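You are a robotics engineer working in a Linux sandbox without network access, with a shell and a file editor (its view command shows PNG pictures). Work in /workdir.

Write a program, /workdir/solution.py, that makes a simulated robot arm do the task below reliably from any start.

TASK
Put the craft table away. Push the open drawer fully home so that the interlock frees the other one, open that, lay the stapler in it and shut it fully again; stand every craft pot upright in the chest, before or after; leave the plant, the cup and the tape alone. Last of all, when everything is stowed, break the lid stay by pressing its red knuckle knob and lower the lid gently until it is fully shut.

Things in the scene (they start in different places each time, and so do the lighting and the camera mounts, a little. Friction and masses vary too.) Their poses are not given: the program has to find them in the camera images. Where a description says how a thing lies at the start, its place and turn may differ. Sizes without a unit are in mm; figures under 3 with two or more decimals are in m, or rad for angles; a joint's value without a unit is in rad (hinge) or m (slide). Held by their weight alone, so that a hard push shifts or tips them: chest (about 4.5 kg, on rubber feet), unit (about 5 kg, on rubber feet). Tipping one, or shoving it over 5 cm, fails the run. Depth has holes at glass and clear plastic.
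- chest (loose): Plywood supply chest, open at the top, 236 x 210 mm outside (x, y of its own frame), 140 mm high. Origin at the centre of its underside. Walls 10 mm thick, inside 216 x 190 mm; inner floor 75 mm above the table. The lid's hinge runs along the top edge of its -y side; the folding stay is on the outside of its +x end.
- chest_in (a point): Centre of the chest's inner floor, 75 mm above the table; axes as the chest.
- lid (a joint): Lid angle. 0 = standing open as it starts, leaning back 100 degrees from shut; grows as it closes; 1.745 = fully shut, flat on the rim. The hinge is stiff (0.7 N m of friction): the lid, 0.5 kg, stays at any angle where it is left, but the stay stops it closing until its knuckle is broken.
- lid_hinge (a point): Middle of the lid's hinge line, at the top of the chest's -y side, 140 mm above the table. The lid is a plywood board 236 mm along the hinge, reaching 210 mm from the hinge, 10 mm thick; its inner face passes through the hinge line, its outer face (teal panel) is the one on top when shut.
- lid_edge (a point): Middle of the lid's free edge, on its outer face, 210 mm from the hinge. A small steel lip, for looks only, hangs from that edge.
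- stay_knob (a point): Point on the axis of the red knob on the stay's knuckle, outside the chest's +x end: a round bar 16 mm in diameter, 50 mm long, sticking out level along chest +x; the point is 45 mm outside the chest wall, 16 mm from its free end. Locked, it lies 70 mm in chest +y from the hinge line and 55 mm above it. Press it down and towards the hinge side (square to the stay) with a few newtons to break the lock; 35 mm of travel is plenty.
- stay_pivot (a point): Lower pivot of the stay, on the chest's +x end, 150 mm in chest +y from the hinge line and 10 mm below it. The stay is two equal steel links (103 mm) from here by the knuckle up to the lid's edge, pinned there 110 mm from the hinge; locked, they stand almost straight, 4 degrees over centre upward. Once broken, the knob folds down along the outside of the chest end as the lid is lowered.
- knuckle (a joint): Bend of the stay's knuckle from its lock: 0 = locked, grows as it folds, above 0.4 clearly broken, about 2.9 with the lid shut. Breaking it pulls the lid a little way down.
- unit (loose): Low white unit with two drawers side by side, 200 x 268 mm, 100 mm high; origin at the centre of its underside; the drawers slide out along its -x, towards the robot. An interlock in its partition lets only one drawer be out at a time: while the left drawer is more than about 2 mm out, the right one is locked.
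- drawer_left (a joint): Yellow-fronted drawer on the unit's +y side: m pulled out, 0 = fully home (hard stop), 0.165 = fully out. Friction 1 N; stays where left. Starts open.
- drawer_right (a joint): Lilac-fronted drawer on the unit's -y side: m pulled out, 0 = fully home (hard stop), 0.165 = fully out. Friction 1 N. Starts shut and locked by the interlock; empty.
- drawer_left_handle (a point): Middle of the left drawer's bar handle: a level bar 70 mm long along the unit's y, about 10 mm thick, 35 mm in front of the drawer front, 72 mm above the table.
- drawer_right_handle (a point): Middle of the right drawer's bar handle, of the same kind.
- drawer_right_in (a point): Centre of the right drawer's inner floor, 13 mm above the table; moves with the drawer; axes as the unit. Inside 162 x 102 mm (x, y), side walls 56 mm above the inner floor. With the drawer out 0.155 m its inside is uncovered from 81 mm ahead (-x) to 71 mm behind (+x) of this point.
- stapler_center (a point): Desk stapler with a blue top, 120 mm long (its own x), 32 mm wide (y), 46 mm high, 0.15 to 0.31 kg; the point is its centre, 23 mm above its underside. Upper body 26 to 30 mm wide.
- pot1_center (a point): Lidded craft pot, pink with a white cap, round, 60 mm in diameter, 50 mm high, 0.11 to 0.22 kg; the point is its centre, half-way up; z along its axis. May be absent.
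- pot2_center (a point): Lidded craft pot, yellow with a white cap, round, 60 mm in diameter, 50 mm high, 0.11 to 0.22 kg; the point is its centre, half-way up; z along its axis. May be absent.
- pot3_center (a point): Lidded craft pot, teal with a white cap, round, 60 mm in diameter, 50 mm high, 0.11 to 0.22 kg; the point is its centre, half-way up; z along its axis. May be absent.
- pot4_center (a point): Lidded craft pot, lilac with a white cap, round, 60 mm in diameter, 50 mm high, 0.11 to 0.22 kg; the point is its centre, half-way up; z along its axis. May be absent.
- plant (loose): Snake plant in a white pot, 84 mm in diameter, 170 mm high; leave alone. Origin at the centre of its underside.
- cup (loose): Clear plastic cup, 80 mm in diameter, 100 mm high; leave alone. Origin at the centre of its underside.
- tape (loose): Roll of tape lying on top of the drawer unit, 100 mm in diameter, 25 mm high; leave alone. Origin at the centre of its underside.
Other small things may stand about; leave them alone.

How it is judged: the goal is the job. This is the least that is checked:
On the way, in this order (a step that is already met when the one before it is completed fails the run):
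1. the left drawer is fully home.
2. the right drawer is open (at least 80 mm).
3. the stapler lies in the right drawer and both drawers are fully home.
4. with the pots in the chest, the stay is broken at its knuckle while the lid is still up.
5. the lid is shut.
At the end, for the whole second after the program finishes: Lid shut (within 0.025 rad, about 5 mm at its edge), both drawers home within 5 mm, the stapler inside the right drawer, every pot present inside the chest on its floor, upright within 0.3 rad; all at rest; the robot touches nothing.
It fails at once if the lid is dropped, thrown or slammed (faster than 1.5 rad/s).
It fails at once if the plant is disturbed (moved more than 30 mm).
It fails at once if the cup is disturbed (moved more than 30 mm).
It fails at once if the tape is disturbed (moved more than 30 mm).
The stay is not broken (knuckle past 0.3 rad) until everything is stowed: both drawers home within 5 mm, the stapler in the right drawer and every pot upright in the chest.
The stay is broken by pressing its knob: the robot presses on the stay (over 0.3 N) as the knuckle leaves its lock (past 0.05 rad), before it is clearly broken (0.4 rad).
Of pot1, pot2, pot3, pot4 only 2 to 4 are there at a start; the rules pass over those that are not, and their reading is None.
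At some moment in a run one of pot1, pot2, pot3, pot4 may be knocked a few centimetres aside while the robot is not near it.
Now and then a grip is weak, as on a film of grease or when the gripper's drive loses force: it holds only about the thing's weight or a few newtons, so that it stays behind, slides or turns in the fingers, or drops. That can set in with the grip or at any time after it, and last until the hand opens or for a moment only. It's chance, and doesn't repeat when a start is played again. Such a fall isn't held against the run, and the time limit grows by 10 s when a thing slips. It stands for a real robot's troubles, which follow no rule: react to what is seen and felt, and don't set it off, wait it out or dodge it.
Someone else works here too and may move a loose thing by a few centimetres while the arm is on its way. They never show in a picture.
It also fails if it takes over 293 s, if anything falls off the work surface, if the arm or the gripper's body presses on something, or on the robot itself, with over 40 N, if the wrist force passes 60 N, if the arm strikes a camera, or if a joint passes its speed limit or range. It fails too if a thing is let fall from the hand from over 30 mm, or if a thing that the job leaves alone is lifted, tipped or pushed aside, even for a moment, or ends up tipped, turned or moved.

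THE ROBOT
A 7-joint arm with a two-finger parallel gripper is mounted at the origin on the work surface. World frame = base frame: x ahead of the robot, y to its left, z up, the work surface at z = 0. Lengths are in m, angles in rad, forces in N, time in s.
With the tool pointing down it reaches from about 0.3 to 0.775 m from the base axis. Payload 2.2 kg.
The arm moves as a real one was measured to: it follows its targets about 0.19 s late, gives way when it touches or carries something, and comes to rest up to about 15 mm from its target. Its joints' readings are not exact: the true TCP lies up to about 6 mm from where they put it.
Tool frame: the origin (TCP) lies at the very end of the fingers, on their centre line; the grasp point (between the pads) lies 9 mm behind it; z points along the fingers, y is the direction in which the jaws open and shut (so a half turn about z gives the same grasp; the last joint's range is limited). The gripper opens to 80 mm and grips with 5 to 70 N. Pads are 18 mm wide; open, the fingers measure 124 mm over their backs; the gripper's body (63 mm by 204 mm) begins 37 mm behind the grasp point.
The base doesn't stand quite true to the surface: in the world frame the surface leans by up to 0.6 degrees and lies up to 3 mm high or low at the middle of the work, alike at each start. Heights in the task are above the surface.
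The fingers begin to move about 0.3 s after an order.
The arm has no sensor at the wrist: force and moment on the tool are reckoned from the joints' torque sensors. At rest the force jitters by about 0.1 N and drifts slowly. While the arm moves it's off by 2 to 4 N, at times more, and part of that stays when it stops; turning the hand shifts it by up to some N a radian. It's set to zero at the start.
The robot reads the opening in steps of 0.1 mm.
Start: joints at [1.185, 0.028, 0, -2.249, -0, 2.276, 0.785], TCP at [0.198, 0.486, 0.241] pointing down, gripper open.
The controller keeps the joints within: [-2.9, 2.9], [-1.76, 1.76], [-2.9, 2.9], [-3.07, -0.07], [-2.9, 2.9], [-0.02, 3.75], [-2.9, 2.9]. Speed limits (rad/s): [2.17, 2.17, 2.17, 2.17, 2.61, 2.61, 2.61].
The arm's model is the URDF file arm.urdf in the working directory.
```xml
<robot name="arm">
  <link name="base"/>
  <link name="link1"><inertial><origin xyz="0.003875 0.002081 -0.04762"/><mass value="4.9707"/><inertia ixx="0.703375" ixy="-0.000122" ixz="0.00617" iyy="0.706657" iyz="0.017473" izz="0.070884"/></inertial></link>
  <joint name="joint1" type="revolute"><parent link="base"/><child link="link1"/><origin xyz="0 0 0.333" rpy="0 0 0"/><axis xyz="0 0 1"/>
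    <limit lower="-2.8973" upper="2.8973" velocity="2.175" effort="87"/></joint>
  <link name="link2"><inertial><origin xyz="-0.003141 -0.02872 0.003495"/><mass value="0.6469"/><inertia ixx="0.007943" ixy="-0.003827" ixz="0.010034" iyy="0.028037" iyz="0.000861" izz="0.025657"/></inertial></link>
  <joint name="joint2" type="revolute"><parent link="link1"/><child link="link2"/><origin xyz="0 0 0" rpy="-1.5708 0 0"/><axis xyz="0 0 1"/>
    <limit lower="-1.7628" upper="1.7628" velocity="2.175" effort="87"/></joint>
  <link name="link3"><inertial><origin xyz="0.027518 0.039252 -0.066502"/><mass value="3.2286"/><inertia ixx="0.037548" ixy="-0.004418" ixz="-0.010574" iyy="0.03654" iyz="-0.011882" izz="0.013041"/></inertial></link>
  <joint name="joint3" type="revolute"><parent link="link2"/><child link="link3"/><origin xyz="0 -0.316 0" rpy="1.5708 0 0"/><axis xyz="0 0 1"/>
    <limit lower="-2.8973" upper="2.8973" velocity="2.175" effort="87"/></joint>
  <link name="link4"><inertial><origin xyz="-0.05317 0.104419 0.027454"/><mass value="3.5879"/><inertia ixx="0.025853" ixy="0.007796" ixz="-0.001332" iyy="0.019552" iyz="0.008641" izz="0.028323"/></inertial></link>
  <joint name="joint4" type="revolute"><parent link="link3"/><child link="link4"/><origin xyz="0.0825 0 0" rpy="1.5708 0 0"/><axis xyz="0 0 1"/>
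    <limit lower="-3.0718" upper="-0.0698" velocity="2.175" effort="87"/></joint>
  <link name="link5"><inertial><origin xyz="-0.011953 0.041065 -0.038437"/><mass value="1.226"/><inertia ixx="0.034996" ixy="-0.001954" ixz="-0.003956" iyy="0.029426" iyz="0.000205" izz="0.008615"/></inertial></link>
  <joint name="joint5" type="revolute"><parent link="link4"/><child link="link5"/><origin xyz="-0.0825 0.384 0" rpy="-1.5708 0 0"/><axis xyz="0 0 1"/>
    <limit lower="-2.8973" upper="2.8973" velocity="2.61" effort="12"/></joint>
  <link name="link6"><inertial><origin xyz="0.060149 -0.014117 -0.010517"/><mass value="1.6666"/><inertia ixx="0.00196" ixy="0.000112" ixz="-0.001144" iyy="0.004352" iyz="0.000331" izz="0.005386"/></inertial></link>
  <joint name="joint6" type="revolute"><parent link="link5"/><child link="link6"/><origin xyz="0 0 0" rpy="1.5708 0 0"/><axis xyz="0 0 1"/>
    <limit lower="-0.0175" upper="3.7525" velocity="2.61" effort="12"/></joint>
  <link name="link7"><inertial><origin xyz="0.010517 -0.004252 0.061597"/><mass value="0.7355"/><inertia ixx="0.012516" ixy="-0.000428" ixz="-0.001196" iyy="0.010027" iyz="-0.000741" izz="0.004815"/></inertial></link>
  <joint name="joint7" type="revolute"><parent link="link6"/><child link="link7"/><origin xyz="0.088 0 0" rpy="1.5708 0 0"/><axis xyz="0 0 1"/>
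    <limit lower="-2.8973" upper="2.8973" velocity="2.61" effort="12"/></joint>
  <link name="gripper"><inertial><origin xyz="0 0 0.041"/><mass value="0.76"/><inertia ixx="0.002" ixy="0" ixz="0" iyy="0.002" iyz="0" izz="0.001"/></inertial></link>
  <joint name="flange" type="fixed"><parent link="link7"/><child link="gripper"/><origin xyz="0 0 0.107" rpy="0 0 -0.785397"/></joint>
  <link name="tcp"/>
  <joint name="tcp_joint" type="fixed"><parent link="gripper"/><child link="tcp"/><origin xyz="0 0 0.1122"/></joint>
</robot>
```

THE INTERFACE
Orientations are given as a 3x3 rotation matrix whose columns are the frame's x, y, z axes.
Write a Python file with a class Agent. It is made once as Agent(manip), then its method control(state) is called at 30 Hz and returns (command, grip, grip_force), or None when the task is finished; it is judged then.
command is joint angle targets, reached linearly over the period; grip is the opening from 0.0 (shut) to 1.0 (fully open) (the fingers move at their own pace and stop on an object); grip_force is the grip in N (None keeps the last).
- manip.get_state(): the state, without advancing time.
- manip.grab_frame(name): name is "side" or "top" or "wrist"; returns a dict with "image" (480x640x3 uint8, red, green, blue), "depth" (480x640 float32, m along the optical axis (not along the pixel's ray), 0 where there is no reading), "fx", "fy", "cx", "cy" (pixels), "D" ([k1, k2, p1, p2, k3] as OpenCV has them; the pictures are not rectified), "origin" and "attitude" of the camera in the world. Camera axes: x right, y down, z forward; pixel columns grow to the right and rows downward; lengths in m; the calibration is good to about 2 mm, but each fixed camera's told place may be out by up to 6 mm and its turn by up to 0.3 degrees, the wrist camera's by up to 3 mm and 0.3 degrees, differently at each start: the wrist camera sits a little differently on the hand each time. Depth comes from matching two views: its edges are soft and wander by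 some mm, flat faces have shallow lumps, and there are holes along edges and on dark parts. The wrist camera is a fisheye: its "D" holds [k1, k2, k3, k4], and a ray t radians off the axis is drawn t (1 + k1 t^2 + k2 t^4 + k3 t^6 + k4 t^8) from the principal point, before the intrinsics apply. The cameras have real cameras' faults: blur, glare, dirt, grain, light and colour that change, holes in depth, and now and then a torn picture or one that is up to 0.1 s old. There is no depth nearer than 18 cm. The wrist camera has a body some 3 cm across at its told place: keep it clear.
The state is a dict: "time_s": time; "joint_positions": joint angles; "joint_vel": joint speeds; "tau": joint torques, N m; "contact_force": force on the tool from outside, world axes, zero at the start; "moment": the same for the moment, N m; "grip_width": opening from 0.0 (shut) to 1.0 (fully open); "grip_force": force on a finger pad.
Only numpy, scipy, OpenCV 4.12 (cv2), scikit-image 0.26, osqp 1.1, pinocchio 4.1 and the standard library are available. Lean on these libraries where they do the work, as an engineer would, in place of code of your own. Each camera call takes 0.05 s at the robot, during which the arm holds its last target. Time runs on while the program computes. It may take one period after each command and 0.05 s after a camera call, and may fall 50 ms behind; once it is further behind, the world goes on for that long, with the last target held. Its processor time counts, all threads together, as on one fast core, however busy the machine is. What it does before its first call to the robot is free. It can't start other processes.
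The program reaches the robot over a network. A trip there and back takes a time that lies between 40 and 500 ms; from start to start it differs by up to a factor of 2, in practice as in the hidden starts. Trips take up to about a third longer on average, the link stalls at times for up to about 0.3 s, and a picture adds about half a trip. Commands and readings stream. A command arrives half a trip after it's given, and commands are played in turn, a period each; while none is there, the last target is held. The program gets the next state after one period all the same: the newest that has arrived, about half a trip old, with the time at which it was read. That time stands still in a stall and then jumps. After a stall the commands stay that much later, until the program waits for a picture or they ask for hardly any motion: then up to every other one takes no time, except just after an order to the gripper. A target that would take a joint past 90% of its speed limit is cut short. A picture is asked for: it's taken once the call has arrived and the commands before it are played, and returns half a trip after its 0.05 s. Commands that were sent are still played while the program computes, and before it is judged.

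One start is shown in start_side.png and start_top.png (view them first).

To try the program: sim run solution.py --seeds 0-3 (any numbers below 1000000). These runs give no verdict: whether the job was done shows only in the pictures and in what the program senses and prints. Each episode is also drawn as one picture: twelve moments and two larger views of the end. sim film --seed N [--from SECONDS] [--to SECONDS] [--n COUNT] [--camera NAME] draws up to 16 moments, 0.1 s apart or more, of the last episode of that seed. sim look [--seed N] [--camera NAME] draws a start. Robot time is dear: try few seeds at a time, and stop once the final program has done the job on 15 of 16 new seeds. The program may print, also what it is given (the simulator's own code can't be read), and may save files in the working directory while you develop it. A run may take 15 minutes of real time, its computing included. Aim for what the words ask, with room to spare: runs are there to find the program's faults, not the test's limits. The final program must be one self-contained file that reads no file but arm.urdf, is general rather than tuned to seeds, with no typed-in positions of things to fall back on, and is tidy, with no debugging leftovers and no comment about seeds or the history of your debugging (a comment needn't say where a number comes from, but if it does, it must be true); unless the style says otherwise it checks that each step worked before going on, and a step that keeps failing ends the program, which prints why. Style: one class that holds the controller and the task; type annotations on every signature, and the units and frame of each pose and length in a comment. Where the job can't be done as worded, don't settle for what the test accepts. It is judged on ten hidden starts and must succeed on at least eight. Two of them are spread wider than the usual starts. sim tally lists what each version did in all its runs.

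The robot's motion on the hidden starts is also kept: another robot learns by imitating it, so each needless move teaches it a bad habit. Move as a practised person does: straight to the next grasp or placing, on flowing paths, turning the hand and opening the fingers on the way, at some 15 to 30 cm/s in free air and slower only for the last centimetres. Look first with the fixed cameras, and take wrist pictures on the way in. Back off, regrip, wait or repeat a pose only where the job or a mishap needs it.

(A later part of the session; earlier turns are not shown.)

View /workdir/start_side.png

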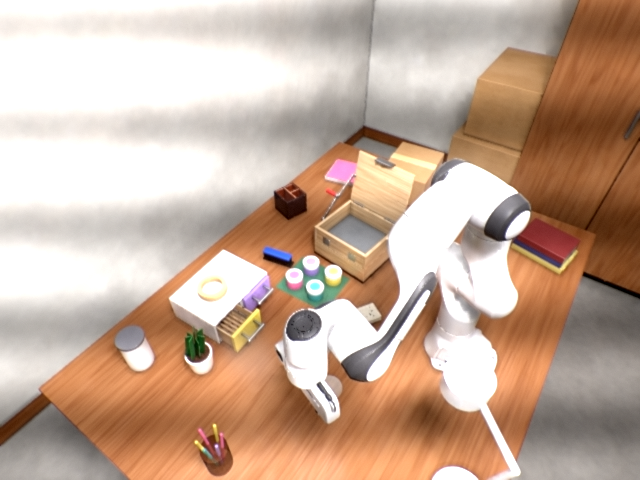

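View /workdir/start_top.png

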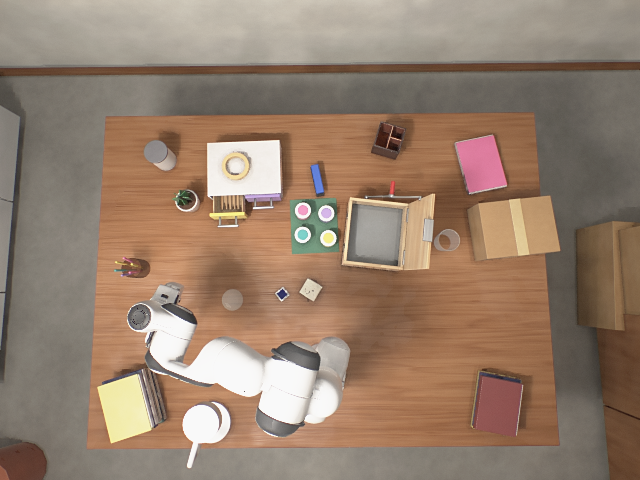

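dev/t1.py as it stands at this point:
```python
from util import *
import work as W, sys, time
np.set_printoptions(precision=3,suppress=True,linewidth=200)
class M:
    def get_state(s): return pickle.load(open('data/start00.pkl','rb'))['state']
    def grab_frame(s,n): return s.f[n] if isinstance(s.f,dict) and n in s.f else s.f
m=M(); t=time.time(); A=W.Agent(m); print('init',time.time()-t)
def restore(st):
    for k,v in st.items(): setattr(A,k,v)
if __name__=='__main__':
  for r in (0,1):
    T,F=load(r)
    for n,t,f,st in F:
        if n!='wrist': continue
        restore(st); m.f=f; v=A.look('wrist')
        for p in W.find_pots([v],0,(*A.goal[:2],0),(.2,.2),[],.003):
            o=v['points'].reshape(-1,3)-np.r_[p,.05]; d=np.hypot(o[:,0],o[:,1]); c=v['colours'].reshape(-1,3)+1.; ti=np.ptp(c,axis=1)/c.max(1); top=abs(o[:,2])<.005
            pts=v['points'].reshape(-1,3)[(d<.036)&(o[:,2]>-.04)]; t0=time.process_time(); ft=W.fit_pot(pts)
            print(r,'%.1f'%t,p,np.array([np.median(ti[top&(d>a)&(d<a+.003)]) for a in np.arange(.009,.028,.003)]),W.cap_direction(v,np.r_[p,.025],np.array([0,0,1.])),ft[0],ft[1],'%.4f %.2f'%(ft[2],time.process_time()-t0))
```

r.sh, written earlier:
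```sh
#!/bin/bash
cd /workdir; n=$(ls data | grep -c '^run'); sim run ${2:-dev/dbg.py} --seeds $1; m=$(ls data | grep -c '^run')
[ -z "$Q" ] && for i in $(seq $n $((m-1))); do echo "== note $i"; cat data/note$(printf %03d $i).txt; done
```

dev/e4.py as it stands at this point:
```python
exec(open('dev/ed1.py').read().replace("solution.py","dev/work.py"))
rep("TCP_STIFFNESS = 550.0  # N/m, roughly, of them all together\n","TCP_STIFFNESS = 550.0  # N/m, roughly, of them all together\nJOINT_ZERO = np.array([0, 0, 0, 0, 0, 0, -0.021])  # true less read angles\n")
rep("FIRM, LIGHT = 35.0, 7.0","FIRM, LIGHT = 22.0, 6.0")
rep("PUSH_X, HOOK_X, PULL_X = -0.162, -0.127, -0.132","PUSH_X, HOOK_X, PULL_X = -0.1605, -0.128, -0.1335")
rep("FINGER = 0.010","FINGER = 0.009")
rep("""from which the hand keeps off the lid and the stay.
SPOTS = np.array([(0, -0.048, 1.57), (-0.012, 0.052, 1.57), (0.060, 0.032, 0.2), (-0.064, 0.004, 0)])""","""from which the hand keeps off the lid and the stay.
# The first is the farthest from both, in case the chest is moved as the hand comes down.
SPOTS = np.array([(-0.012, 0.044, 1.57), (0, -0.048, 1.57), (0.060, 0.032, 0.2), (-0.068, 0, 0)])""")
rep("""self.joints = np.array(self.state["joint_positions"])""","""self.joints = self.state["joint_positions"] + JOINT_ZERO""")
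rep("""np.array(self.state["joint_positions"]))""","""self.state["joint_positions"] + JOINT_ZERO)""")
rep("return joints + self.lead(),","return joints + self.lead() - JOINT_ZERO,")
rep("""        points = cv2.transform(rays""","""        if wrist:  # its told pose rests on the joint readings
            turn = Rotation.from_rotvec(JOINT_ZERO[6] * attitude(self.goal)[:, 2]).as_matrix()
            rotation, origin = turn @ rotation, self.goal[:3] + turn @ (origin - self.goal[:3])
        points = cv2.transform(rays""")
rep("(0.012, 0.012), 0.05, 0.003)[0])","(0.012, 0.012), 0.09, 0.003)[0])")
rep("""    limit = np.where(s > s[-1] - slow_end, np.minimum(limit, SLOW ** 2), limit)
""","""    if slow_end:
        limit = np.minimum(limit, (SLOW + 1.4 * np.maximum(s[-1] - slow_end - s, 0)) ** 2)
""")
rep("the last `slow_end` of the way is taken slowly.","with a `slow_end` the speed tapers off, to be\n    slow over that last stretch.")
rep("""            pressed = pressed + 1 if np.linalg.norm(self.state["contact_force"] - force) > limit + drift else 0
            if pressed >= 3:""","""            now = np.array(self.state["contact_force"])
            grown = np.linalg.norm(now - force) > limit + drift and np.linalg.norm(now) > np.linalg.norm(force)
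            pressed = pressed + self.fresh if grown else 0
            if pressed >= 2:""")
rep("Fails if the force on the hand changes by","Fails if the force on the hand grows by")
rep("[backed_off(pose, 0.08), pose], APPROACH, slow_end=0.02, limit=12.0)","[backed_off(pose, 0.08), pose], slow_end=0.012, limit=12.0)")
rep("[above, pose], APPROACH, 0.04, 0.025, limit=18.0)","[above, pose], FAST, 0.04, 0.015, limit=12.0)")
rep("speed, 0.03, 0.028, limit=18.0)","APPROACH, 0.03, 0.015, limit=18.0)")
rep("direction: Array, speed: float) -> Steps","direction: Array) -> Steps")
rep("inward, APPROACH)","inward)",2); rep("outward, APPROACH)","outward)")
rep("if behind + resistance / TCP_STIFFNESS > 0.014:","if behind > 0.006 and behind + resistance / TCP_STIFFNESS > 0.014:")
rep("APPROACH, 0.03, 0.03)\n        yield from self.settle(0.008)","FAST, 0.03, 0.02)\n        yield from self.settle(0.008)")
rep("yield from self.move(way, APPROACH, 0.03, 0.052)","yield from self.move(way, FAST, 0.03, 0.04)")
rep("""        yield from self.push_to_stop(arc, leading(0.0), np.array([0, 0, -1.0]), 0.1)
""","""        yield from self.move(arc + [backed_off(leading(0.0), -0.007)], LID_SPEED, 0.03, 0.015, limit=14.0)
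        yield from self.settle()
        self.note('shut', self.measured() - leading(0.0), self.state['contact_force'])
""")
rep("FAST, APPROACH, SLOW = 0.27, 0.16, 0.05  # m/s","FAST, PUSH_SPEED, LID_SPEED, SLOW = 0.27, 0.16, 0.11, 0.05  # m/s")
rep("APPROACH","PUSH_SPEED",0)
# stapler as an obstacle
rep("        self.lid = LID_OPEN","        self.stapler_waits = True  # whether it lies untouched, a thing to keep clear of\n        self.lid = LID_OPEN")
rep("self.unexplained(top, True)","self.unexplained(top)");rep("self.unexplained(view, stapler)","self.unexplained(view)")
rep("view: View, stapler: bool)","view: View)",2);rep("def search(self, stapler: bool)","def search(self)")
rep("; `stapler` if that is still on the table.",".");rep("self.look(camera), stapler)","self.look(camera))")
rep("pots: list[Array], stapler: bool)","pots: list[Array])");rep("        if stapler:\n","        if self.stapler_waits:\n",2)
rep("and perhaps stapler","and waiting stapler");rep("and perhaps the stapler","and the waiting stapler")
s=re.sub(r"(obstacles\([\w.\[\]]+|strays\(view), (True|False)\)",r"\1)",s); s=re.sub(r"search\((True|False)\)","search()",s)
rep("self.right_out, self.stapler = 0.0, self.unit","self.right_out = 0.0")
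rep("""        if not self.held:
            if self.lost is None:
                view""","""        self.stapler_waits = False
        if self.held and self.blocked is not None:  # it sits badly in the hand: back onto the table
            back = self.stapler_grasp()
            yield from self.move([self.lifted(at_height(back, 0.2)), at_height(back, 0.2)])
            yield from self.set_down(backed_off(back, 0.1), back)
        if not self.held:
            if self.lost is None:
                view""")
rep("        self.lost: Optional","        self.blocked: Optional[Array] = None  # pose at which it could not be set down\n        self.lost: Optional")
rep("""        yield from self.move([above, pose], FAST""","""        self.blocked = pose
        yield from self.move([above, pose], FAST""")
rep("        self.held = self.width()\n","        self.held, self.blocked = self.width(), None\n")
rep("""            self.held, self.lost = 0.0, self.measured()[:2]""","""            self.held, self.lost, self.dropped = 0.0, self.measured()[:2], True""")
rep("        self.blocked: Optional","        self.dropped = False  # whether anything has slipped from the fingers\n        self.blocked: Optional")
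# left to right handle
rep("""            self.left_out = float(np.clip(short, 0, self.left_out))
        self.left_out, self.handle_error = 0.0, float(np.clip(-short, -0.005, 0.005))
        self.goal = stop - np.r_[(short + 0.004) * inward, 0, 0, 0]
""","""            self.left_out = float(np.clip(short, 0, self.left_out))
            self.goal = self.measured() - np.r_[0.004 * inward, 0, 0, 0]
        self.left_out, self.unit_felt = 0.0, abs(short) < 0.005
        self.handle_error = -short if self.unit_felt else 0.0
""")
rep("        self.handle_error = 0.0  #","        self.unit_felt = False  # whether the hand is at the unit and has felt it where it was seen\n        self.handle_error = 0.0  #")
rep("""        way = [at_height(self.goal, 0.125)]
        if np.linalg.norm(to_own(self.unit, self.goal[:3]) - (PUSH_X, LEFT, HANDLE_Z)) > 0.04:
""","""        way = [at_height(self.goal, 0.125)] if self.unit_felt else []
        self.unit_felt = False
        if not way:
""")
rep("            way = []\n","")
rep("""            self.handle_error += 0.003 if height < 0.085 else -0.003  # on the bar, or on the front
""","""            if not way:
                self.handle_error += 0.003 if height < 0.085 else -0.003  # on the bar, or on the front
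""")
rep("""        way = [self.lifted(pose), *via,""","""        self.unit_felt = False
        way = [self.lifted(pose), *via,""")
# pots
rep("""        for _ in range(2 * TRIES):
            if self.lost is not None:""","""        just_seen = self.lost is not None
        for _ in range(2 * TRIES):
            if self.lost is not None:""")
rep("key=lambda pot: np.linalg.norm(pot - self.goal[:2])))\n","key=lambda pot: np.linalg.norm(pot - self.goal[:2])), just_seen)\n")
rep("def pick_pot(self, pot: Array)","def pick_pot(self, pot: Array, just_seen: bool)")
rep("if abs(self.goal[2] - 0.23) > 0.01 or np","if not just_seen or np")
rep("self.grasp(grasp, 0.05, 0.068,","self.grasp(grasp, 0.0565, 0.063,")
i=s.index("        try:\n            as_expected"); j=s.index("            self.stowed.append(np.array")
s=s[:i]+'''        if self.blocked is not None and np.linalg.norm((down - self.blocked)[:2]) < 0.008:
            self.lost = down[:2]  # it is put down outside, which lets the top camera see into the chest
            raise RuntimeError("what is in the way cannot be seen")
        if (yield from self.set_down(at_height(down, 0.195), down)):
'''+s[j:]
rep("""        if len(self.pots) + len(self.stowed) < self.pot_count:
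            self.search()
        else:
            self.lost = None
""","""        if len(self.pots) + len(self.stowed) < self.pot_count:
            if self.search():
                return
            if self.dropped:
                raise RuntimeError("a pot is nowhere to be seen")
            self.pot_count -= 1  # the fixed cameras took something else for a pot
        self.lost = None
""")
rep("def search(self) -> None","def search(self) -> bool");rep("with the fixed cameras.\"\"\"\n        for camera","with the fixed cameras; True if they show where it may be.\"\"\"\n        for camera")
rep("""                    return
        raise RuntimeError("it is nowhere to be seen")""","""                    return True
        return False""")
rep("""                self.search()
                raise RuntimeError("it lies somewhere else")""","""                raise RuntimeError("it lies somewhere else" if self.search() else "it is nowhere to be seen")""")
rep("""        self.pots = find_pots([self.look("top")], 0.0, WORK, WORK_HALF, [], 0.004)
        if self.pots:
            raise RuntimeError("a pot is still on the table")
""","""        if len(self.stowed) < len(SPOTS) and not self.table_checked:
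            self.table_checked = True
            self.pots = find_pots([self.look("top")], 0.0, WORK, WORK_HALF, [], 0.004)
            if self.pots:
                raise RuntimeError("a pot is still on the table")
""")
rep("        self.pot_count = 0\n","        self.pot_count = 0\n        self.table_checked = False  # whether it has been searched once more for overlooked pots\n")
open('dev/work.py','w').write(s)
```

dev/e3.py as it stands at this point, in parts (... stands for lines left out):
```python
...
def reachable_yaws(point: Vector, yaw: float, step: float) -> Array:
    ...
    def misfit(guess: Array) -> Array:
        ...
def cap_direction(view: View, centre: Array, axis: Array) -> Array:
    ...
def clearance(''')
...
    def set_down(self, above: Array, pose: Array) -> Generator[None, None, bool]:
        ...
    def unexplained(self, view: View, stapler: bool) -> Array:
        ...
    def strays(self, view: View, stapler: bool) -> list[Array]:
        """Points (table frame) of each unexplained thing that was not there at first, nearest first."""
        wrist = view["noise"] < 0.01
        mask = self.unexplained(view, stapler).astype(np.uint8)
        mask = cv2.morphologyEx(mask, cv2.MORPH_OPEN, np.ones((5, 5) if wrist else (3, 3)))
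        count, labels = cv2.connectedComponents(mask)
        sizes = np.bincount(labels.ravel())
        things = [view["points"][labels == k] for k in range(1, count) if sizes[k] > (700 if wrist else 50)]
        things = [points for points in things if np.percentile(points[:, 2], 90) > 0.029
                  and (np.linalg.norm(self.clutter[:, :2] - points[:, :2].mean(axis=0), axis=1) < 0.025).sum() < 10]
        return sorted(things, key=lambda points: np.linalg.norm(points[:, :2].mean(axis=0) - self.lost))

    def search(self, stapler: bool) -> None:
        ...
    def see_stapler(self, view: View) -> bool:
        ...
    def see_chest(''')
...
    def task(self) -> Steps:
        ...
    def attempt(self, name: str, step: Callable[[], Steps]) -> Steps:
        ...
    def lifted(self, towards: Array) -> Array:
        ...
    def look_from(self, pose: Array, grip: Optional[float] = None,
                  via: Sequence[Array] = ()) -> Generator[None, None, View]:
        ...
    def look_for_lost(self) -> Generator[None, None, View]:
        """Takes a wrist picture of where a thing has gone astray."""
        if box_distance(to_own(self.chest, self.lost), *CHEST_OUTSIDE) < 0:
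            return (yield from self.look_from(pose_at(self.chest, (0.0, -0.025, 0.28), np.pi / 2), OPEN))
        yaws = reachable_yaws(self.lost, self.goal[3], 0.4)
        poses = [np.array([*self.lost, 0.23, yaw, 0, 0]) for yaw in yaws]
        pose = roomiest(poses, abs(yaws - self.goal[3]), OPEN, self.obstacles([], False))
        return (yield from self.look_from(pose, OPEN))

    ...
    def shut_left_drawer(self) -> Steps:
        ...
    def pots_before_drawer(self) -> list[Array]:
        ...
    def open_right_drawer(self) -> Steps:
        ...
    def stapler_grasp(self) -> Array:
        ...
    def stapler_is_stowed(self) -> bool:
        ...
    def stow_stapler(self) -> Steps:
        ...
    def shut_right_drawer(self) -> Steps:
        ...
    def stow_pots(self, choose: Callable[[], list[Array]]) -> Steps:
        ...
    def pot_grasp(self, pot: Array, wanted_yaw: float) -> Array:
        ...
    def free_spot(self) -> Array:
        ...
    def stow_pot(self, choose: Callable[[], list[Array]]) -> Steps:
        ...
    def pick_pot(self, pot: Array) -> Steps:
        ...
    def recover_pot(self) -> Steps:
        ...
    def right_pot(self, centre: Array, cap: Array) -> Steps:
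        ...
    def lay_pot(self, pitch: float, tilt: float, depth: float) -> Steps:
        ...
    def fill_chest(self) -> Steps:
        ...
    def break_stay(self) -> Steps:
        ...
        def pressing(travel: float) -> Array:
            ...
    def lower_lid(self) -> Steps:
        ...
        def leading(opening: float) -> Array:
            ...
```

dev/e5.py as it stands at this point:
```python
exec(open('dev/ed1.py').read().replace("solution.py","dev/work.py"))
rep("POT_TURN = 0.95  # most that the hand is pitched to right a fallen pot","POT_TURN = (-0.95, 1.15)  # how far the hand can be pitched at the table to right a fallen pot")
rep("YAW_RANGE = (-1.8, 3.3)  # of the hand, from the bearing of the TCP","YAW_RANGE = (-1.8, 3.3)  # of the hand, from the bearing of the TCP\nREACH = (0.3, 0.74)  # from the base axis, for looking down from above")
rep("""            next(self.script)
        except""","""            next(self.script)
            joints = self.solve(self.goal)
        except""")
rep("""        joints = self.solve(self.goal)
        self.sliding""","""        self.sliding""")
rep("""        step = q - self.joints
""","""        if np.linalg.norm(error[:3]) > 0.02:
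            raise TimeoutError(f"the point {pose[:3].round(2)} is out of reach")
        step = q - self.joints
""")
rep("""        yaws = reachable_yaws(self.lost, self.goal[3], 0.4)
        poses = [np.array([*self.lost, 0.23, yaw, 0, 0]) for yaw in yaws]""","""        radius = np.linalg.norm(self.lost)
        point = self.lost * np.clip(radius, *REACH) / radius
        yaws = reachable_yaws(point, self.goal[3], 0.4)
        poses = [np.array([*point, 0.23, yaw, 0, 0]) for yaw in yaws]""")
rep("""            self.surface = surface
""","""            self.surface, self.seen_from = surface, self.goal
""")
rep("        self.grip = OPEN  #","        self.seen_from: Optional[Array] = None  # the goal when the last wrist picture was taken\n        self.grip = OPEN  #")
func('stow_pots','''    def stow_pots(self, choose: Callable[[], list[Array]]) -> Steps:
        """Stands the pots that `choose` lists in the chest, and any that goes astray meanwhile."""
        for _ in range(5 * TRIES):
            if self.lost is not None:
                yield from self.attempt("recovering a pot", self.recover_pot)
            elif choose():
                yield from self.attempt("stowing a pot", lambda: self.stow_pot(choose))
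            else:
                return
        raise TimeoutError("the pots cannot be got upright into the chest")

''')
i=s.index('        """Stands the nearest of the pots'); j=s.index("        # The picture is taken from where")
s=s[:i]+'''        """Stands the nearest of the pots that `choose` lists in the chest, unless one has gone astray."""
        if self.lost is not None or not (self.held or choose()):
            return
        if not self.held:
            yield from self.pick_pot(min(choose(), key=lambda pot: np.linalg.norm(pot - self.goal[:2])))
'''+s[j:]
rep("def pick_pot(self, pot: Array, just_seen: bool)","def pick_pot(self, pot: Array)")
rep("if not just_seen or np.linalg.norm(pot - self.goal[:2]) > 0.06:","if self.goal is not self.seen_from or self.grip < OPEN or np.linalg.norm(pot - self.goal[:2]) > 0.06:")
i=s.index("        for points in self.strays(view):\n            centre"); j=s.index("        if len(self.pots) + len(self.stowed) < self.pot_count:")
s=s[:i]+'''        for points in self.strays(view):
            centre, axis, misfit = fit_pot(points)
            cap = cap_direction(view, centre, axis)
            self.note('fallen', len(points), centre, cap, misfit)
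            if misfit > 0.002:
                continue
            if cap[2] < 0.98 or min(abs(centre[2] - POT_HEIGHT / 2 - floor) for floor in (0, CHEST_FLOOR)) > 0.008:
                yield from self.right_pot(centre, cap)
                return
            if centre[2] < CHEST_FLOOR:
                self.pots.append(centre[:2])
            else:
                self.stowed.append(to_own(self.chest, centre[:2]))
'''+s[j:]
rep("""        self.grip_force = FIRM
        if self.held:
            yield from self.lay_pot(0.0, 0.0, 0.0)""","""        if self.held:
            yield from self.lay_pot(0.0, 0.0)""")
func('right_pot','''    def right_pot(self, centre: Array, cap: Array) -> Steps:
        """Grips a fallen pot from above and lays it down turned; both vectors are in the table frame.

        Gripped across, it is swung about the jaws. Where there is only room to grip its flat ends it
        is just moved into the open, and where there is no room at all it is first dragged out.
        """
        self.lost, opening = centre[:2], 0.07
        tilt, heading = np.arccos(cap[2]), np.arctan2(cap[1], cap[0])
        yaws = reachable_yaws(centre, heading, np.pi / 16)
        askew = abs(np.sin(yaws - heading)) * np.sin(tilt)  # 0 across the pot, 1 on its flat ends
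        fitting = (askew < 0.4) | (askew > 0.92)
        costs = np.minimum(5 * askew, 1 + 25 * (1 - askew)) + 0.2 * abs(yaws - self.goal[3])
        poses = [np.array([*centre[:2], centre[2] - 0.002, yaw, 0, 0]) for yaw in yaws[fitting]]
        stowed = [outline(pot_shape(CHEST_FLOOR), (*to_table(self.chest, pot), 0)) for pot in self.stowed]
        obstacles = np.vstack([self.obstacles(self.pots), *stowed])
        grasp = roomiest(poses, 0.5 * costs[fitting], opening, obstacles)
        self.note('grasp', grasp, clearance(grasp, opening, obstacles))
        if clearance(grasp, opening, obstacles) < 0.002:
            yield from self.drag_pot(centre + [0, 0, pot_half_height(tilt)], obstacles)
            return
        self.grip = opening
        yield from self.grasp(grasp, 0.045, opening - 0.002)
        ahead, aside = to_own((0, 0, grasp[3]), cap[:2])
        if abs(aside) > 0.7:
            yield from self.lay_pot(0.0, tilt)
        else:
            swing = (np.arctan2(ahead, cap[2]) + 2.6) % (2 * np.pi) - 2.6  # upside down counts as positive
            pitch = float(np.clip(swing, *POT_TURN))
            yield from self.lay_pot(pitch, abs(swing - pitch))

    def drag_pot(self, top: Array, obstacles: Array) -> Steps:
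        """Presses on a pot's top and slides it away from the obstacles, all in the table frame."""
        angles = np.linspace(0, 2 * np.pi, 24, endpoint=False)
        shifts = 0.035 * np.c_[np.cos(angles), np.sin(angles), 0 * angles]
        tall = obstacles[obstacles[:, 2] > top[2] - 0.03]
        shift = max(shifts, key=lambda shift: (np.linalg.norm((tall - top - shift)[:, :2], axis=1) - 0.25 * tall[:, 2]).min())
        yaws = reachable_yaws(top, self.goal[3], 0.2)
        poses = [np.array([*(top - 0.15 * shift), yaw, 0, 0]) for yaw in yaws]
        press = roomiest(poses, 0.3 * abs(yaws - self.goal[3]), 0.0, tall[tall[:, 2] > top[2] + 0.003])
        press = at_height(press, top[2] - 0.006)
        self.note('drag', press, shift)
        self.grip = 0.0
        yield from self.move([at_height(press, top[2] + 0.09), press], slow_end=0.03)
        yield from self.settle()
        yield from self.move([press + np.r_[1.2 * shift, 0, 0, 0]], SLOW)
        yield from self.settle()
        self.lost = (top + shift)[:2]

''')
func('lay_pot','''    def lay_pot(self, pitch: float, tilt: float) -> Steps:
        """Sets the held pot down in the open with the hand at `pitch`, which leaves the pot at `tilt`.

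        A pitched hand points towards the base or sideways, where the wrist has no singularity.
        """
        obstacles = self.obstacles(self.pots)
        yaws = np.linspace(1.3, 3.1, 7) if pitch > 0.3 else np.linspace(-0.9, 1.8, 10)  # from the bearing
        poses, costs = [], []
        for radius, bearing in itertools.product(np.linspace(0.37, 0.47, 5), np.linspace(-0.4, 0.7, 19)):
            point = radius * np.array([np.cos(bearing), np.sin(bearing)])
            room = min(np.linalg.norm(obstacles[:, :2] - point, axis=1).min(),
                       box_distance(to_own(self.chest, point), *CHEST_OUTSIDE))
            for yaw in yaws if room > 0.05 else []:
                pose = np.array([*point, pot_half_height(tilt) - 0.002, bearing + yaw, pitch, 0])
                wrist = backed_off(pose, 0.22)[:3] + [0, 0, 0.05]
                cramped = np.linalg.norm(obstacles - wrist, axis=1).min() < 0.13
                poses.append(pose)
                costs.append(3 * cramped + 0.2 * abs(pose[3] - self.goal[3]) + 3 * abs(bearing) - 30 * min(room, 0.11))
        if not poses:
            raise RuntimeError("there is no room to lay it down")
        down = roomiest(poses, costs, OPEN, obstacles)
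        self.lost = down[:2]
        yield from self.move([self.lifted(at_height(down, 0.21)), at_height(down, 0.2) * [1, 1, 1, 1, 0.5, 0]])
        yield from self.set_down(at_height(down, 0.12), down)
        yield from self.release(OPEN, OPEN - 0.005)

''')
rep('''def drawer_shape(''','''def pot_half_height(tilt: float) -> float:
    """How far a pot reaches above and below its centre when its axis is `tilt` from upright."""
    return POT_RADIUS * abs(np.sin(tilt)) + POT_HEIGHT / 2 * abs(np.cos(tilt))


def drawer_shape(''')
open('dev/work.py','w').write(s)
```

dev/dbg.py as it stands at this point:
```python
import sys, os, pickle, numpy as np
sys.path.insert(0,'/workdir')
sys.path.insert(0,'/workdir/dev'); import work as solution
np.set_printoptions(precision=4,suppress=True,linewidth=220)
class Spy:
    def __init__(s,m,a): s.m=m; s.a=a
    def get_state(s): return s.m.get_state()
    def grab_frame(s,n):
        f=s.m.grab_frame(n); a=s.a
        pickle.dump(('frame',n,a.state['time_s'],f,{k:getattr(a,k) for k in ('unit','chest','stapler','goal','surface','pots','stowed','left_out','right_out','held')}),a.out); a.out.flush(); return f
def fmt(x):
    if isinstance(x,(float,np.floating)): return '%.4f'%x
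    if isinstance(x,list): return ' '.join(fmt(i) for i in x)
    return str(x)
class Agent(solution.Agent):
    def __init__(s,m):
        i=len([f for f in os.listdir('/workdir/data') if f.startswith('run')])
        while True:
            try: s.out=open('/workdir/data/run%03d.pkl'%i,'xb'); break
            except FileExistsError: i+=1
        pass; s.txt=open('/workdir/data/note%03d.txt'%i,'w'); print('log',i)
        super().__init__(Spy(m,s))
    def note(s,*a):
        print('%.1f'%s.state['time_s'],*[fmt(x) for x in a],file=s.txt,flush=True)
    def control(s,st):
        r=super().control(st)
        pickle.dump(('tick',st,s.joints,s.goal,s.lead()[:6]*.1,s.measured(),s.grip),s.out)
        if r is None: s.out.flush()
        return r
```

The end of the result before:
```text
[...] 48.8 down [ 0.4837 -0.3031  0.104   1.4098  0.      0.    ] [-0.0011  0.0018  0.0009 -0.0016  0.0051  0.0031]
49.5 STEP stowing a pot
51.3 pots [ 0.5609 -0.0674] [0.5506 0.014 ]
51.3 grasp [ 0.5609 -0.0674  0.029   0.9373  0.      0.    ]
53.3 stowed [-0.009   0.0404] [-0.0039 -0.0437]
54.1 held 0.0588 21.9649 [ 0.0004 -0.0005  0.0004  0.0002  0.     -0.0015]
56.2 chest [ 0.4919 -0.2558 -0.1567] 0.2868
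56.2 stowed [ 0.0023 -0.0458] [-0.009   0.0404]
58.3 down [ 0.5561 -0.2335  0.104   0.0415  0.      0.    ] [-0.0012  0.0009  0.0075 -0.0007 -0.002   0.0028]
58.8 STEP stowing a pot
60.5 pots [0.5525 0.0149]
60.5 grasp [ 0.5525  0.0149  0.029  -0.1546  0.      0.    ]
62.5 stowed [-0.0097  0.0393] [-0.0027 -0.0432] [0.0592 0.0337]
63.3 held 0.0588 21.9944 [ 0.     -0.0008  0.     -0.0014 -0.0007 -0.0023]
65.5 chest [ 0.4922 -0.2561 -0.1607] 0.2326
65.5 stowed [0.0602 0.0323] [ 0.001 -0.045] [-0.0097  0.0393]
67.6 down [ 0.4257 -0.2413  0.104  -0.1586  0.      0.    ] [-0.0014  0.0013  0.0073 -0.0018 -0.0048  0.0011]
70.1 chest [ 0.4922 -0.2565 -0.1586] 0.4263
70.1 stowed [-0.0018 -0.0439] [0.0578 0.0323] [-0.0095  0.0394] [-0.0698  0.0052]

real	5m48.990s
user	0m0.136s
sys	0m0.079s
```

```bash
cd /workdir; cat > dev/e6.py <<'E'
exec(open('dev/ed1.py').read().replace("solution.py","dev/work.py"))
func('search','''    def search(self) -> bool:
        """Looks for the lost thing with the fixed cameras; True if they show where it may be."""
        for camera in ("top", "side"):
            for points in self.strays(self.look(camera)):
                middle = np.median(points, axis=0).astype(float)
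                in_the_open = min(box_distance(to_own(self.chest, middle), *CHEST_OUTSIDE),
                                  box_distance(to_own(self.unit, middle), *UNIT_TOP[1][0])) > 0.025
                self.note('search', camera, len(points), middle, in_the_open)
                if in_the_open and middle[2] < 0.07 and np.linalg.norm(middle[:2] - self.lost) > 0.03:
                    self.lost = middle[:2]
                    return True
        return False

''')
rep("""        if box_distance(to_own(self.chest, self.lost), *CHEST_OUTSIDE) < 0:
            return (yield from self.look_from(pose_at(self.chest, (0.0, -0.025, 0.28), np.pi / 2), OPEN))
""","""        from_chest = to_own(self.chest, self.lost)
        if box_distance(from_chest, *CHEST_OUTSIDE) < 0:
            return (yield from self.look_from(pose_at(self.chest, (0.0, -0.025, 0.28), np.pi / 2), OPEN))
        if from_chest[1] < (-0.04 if from_chest[0] < 0 else 0.0):
            raise TimeoutError("a dropped thing lies too near the lid and the stay to be fetched")
""")
rep("""            if misfit > 0.002:
""","""            if misfit > 0.003:
""")
rep("if sizes[k] > (700 if wrist else 50)]","if sizes[k] > (700 if wrist else 60)]")
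open('dev/work.py','w').write(s)
E
python3 dev/e6.py
python3 - <<'E'
s=open('/workdir/dev/dbg.py').read()
s=s.replace("        pickle.dump(('frame'","        if a.out.tell()<5e7: pickle.dump(('frame'").replace("a.out.flush(); return f","a.out.flush()\n        return f")
open('/workdir/dev/dbg.py','w').write(s)
E
cat > dev/drop2.py <<'E'
import sys; sys.path.insert(0,'/workdir/dev')
import dbg, numpy as np, os
W=dbg.solution
class Agent(dbg.Agent):
    """Stages a fall of the stapler."""
    def task(s):
        s.mode=int(s.out.name[-7:-4])%4; s.n=0; s.done=False; print('mode',s.mode)
        yield from s.attempt("find", s.survey)
        yield from s.attempt("left", s.shut_left_drawer)
        yield from s.attempt("right", s.open_right_drawer)
        yield from s.attempt("stapler", s.stow_stapler)
        yield from s.attempt("shut", s.shut_right_drawer)
        print('done')
    def control(s,st):
        r=super().control(st)
        if r is None: return r
        p=W.to_own(s.unit,s.goal[:3])
        if s.held and not s.done:
            if [p[2]>.16,p[1]>-.18,p[1]>-.13,p[1]>-.07][s.mode]: s.done=True; s.n=6; s.note('STAGE',p)
        if s.n>0:
            s.n-=1; return r[0],0.7,r[2]
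        return r
E
cat > dev/v11.py <<'E'
from t1 import *
q0=A.joints.copy(); g0=A.goal.copy()
for z in (.062,.135,.21):
  for r in (.2,.22,.24,.26,.28,.3,.76,.78,.8,.82):
    A.joints=q0.copy();A.goal=g0.copy()
    try:
        for p in W.trajectory([g0,np.array([.45,.1,z,0,0,0]),np.array([r,0,z,0,0,0])],.27,.07,.01): A.joints=A.solve(p)
        print(z,r,(fk(A.joints).translation-p[:3])*1e3,A.joints)
    except TimeoutError as e: print(z,r,e)
E
python3 dev/v11.py;  time dev/r.sh 6-9 dev/drop2.py | grep -vE "glance|STEP find|^0.0 | pots "
```

```text
init 5.544345855712891
0.062 0.2 [156.119  -9.603  72.036] [-0.01  -0.217 -0.065 -3.032 -0.183  3.084  0.894]
0.062 0.22 [125.036  -6.959  55.11 ] [ 0.01  -0.173 -0.075 -3.032 -0.168  3.073  0.889]
0.062 0.24 [93.366 -4.033 39.409] [ 0.037 -0.132 -0.086 -3.032 -0.133  3.059  0.871]
0.062 0.26 [60.998 -1.508 24.726] [ 0.057 -0.093 -0.084 -3.032 -0.079  3.043  0.837]
0.062 0.28 [27.472 -0.372 10.716] [ 0.065 -0.054 -0.077 -3.032 -0.036  3.025  0.809]
0.062 0.3 [ 0.     0.001 -0.   ] [ 0.08  -0.016 -0.083 -3.019 -0.009  3.004  0.792]
0.062 0.76 [-0. -0.  0.] [ 0.023  1.    -0.035 -1.184  0.036  2.183  0.769]
0.062 0.78 [-0. -0.  0.] [ 0.018  1.097 -0.031 -1.003  0.032  2.099  0.773]
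0.062 0.8 [-0.005 -0.     0.   ] [ 0.011  1.253 -0.027 -0.715  0.028  1.967  0.778]
0.062 0.82 the point [0.82 0.   0.06] is out of reach
0.135 0.2 [123.269 -14.295 137.16 ] [ 0.046 -0.885 -0.119 -3.032 -0.144  2.446  0.867]
0.135 0.22 [107.941  -9.426 102.556] [ 0.053 -0.741 -0.112 -3.032 -0.131  2.53   0.864]
0.135 0.24 [86.326 -5.693 72.692] [ 0.057 -0.626 -0.103 -3.032 -0.114  2.586  0.856]
0.135 0.26 [60.8   -2.944 46.431] [ 0.056 -0.531 -0.09  -3.032 -0.092  2.624  0.844]
0.135 0.28 [32.471 -1.268 22.884] [ 0.053 -0.447 -0.077 -3.032 -0.071  2.648  0.831]
0.135 0.3 [ 1.669 -0.054  1.082] [ 0.059 -0.372 -0.078 -3.032 -0.062  2.664  0.826]
0.135 0.76 [-0.  0.  0.] [ 0.019  0.884 -0.029 -1.197  0.026  2.081  0.774]
0.135 0.78 [-0. -0.  0.] [ 0.015  0.983 -0.026 -1.019  0.024  2.002  0.776]
0.135 0.8 [-0.004 -0.    -0.   ] [ 0.01   1.132 -0.022 -0.748  0.021  1.88   0.779]
0.135 0.82 the point [0.82 0.   0.14] is out of reach
0.21 0.2 [54.426 -7.332 98.834] [ 0.069 -1.22  -0.107 -3.032 -0.111  2.011  0.865]
0.21 0.22 [48.645 -4.822 73.493] [ 0.067 -1.075 -0.098 -3.032 -0.101  2.109  0.857]
0.21 0.24 [36.794 -2.727 48.089] [ 0.062 -0.948 -0.087 -3.032 -0.087  2.187  0.847]
0.21 0.26 [20.007 -1.258 23.286] [ 0.059 -0.835 -0.079 -3.032 -0.076  2.249  0.839]
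0.21 0.28 [-0.     0.001 -0.   ] [ 0.064 -0.732 -0.082 -3.03  -0.073  2.298  0.838]
0.21 0.3 [-0.     0.001 -0.   ] [ 0.07  -0.64  -0.085 -2.974 -0.07   2.335  0.836]
0.21 0.76 [-0.  0.  0.] [ 0.018  0.802 -0.028 -1.144  0.022  1.946  0.776]
0.21 0.78 [-0. -0. -0.] [ 0.013  0.913 -0.025 -0.95   0.02   1.863  0.778]
0.21 0.8 [-0.069 -0.001 -0.009] [ 0.007  1.125 -0.02  -0.571  0.018  1.695  0.781]
0.21 0.82 the point [0.81 0.   0.21] is out of reach
seed 6: ran (24.37 s, 0.63 s of it while the program computed)
  peaks (forces smoothed over 0.04 s; joint_speed as a share of its limit): {'wrist_N': 8.84, 'joint_speed': 0.41}; upsets: ['pot1 knocked at 18.4 s']
  printed:
    log 19
    mode 3
    18.2 s, stapler: it slipped from the fingers
    done
seed 7: ran (23.67 s, 0.69 s of it while the program computed)
  peaks (forces smoothed over 0.04 s; joint_speed as a share of its limit): {'wrist_N': 8.82, 'joint_speed': 0.33}
  printed:
    log 21
    mode 1
    17.7 s, stapler: it slipped from the fingers
    done
seed 8: ran (40.79 s, 0.52 s of it while the program computed)
  peaks (forces smoothed over 0.04 s; joint_speed as a share of its limit): {'wrist_N': 11.18, 'joint_speed': 0.62}; upsets: ['pot3 knocked at 16.8 s']
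  printed:
    log 20
    mode 0
    16.5 s, stapler: it slipped from the fingers
    23.0 s, stapler: it slipped from the fingers
    34.2 s, stapler: it may not lie flat
    done
seed 9: ran (23.71 s, 0.32 s of it while the program computed)
  peaks (forces smoothed over 0.04 s; joint_speed as a share of its limit): {'wrist_N': 9.25, 'joint_speed': 0.36}
  printed:
    log 18
    mode 2
    17.8 s, stapler: it slipped from the fingers
    done
seed 6 drawn, picture: /workdir/pics/film_35_6.png
seed 7 drawn, picture: /workdir/pics/film_35_7.png
seed 8 drawn, picture: /workdir/pics/film_35_8.png
seed 9 drawn, picture: /workdir/pics/film_35_9.png
4 run
== note 18
0.4 STEP left
2.1 handle [0.4182 0.401  0.1215] 0.7963
2.1 unit [0.6427 0.3639 0.1114] 0.5242
5.0 push 0.0163 10.1487 [-0.003  -0.0032  0.0006 -0.0017 -0.0251 -0.0111]
5.0 STEP right
7.3 hook [-0.0014 -0.0017  0.0071 -0.0006 -0.0024 -0.0006]
9.4 push 0.0149 8.5148 [ 0.0018  0.0006 -0.0012 -0.0054  0.0123  0.008 ]
9.4 STEP stapler
11.9 stapler [ 0.6768 -0.0001 -0.6738] 0.8473
11.9 grasp [ 0.6768 -0.0001  0.023  -0.6738  0.      0.    ]
14.8 held 0.0296 22.0003 [-0.0008 -0.      0.0007 -0.0007 -0.0019 -0.0009]
16.8 STAGE [-0.1656 -0.1289  0.2124]
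17.4 unit [0.6432 0.3598 0.1122] 0.3813
17.8 STEP stapler
18.3 stapler [ 0.4686  0.2216 -0.0193] 0.2197
18.3 stray 0.4679 0.3008 (0.12973074615001678, 0.031532373279333115) 9.4827
18.3 STEP shut
22.2 push 0.0116 5.5107 [ 0.0015 -0.0007  0.0008  0.0006 -0.0128 -0.0063]
== note 19
0.6 STEP left
2.4 handle [ 0.4715  0.4386 -0.0293] 0.7884
2.4 unit [ 0.6704  0.369  -0.0324] 0.5463
5.3 push 0.0161 10.0616 [-0.0032 -0.0037  0.0002 -0.0026 -0.0278 -0.015 ]
5.3 STEP right
7.5 hook [-0.0015 -0.0018  0.0059  0.0004 -0.0034 -0.0007]
9.7 push 0.0145 8.7668 [ 0.0016  0.0013 -0.0018 -0.0062  0.0106  0.0101]
9.7 STEP stapler
12.0 stapler [0.7091 0.1123 0.3355] 0.8652
12.0 grasp [0.7091 0.1123 0.023  0.3355 0.     0.    ]
14.9 held 0.0296 21.9774 [-0.0004 -0.      0.0011  0.0005  0.0006  0.001 ]
17.0 STAGE [-0.1841 -0.0685  0.2225]
17.3 unit [ 0.6703  0.3664 -0.0295] 0.2916
18.2 STEP stapler
18.9 stapler [ 0.4808  0.3692 -0.0188] 0.3696
18.9 stray 0.4711 0.3044 (0.032516829669475555, 0.11364045739173889) 87.9341
18.9 STEP shut
22.8 push 0.0119 6.2351 [ 0.0011 -0.002   0.0009 -0.0003 -0.0108 -0.0078]
== note 20
0.8 STEP left
2.7 handle [ 0.4171  0.289  -0.0177] 0.7841
2.7 unit [ 0.633   0.2221 -0.018 ] 0.5299
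5.8 push 0.0138 5.8764 [-0.0009 -0.0026  0.0005 -0.0003 -0.0181 -0.0099]
5.8 STEP right
8.1 hook [-0.0014 -0.0011  0.0071  0.0001 -0.0015 -0.0012]
10.2 push 0.0140 7.9781 [ 0.001   0.0007 -0.0012 -0.0057  0.0108  0.0068]
10.2 STEP stapler
12.7 stapler [ 0.6425 -0.1501 -0.3713] 0.8550
12.7 grasp [ 0.6425 -0.1501  0.023  -0.3713  0.      0.    ]
15.8 held 0.0296 21.9897 [-0.0004  0.0002  0.0006 -0.0007 -0.0007  0.0004]
16.5 STEP stapler
17.3 stapler [ 0.6436 -0.149  -0.3756] 0.8773
17.3 grasp [ 0.6436 -0.149   0.023  -0.3756  0.      0.    ]
21.1 held 0.0296 21.9963 [-0.0005 -0.0007  0.0007 -0.0015 -0.0009  0.0027]
21.9 STAGE [-0.0004 -0.3508  0.1622]
23.0 STEP stapler
23.9 stapler [ 0.5559 -0.0673 -0.9703] 0.3621
23.9 stray 0.6134 -0.0980 (0.05595054477453232, 0.12768343091011047) 86.3828
23.9 grasp [ 0.6134 -0.098   0.055  -0.0631 -0.4309  0.    ]
28.0 held 0.0307 21.9913 [ 0.0003  0.0002 -0.0003 -0.0028  0.0009 -0.0004]
30.5 unit [ 0.6346  0.2186 -0.0205] 0.2509
32.8 down [ 0.4483  0.1569  0.036  -0.0205  0.      0.    ] [ 0.0024 -0.0017  0.0124 -0.0043  0.0073  0.0022]
34.2 STEP stapler
35.4 stapler [0.4492 0.218  3.1258] 0.3738
35.4 stray 0.4497 0.1622 (0.031498804688453674, 0.12850672006607056) 89.6218
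35.4 STEP shut
39.3 push 0.0136 6.7552 [-0.0006 -0.0006  0.0009  0.0011 -0.0166 -0.0075]
== note 21
0.8 STEP left
2.3 handle [0.4059 0.4242 0.091 ] 0.7833
2.3 unit [0.6134 0.3815 0.1022] 0.5493
5.2 push 0.0146 7.9764 [-0.0012 -0.0041  0.0003 -0.003  -0.0224 -0.012 ]
5.2 STEP right
7.5 hook [-0.0012 -0.0018  0.0071 -0.0004 -0.0023 -0.0011]
9.7 push 0.0132 7.7540 [ 0.      0.0018 -0.0016 -0.0066  0.0098  0.0087]
9.7 STEP stapler
11.9 stapler [ 0.6161  0.051  -0.3825] 0.8578
11.9 grasp [ 0.6161  0.051   0.023  -0.3825  0.      0.    ]
14.9 held 0.0296 21.9947 [-0.0004 -0.0003  0.0003 -0.0011 -0.0018 -0.0002]
16.4 STAGE [-0.1464 -0.1744  0.1957]
17.2 unit [0.6152 0.3786 0.0983] 0.4125
17.7 STEP stapler
18.1 stapler [0.4357 0.2427 0.0363] 0.2271
18.1 stray 0.4480 0.3278 (0.13120736181735992, 0.02752947248518467) 5.6385
18.1 STEP shut
22.2 push 0.0143 5.6903 [-0.0011 -0.0026  0.001  -0.0006 -0.0218 -0.0124]

real	2m43.452s
user	0m0.099s
sys	0m0.044s
```

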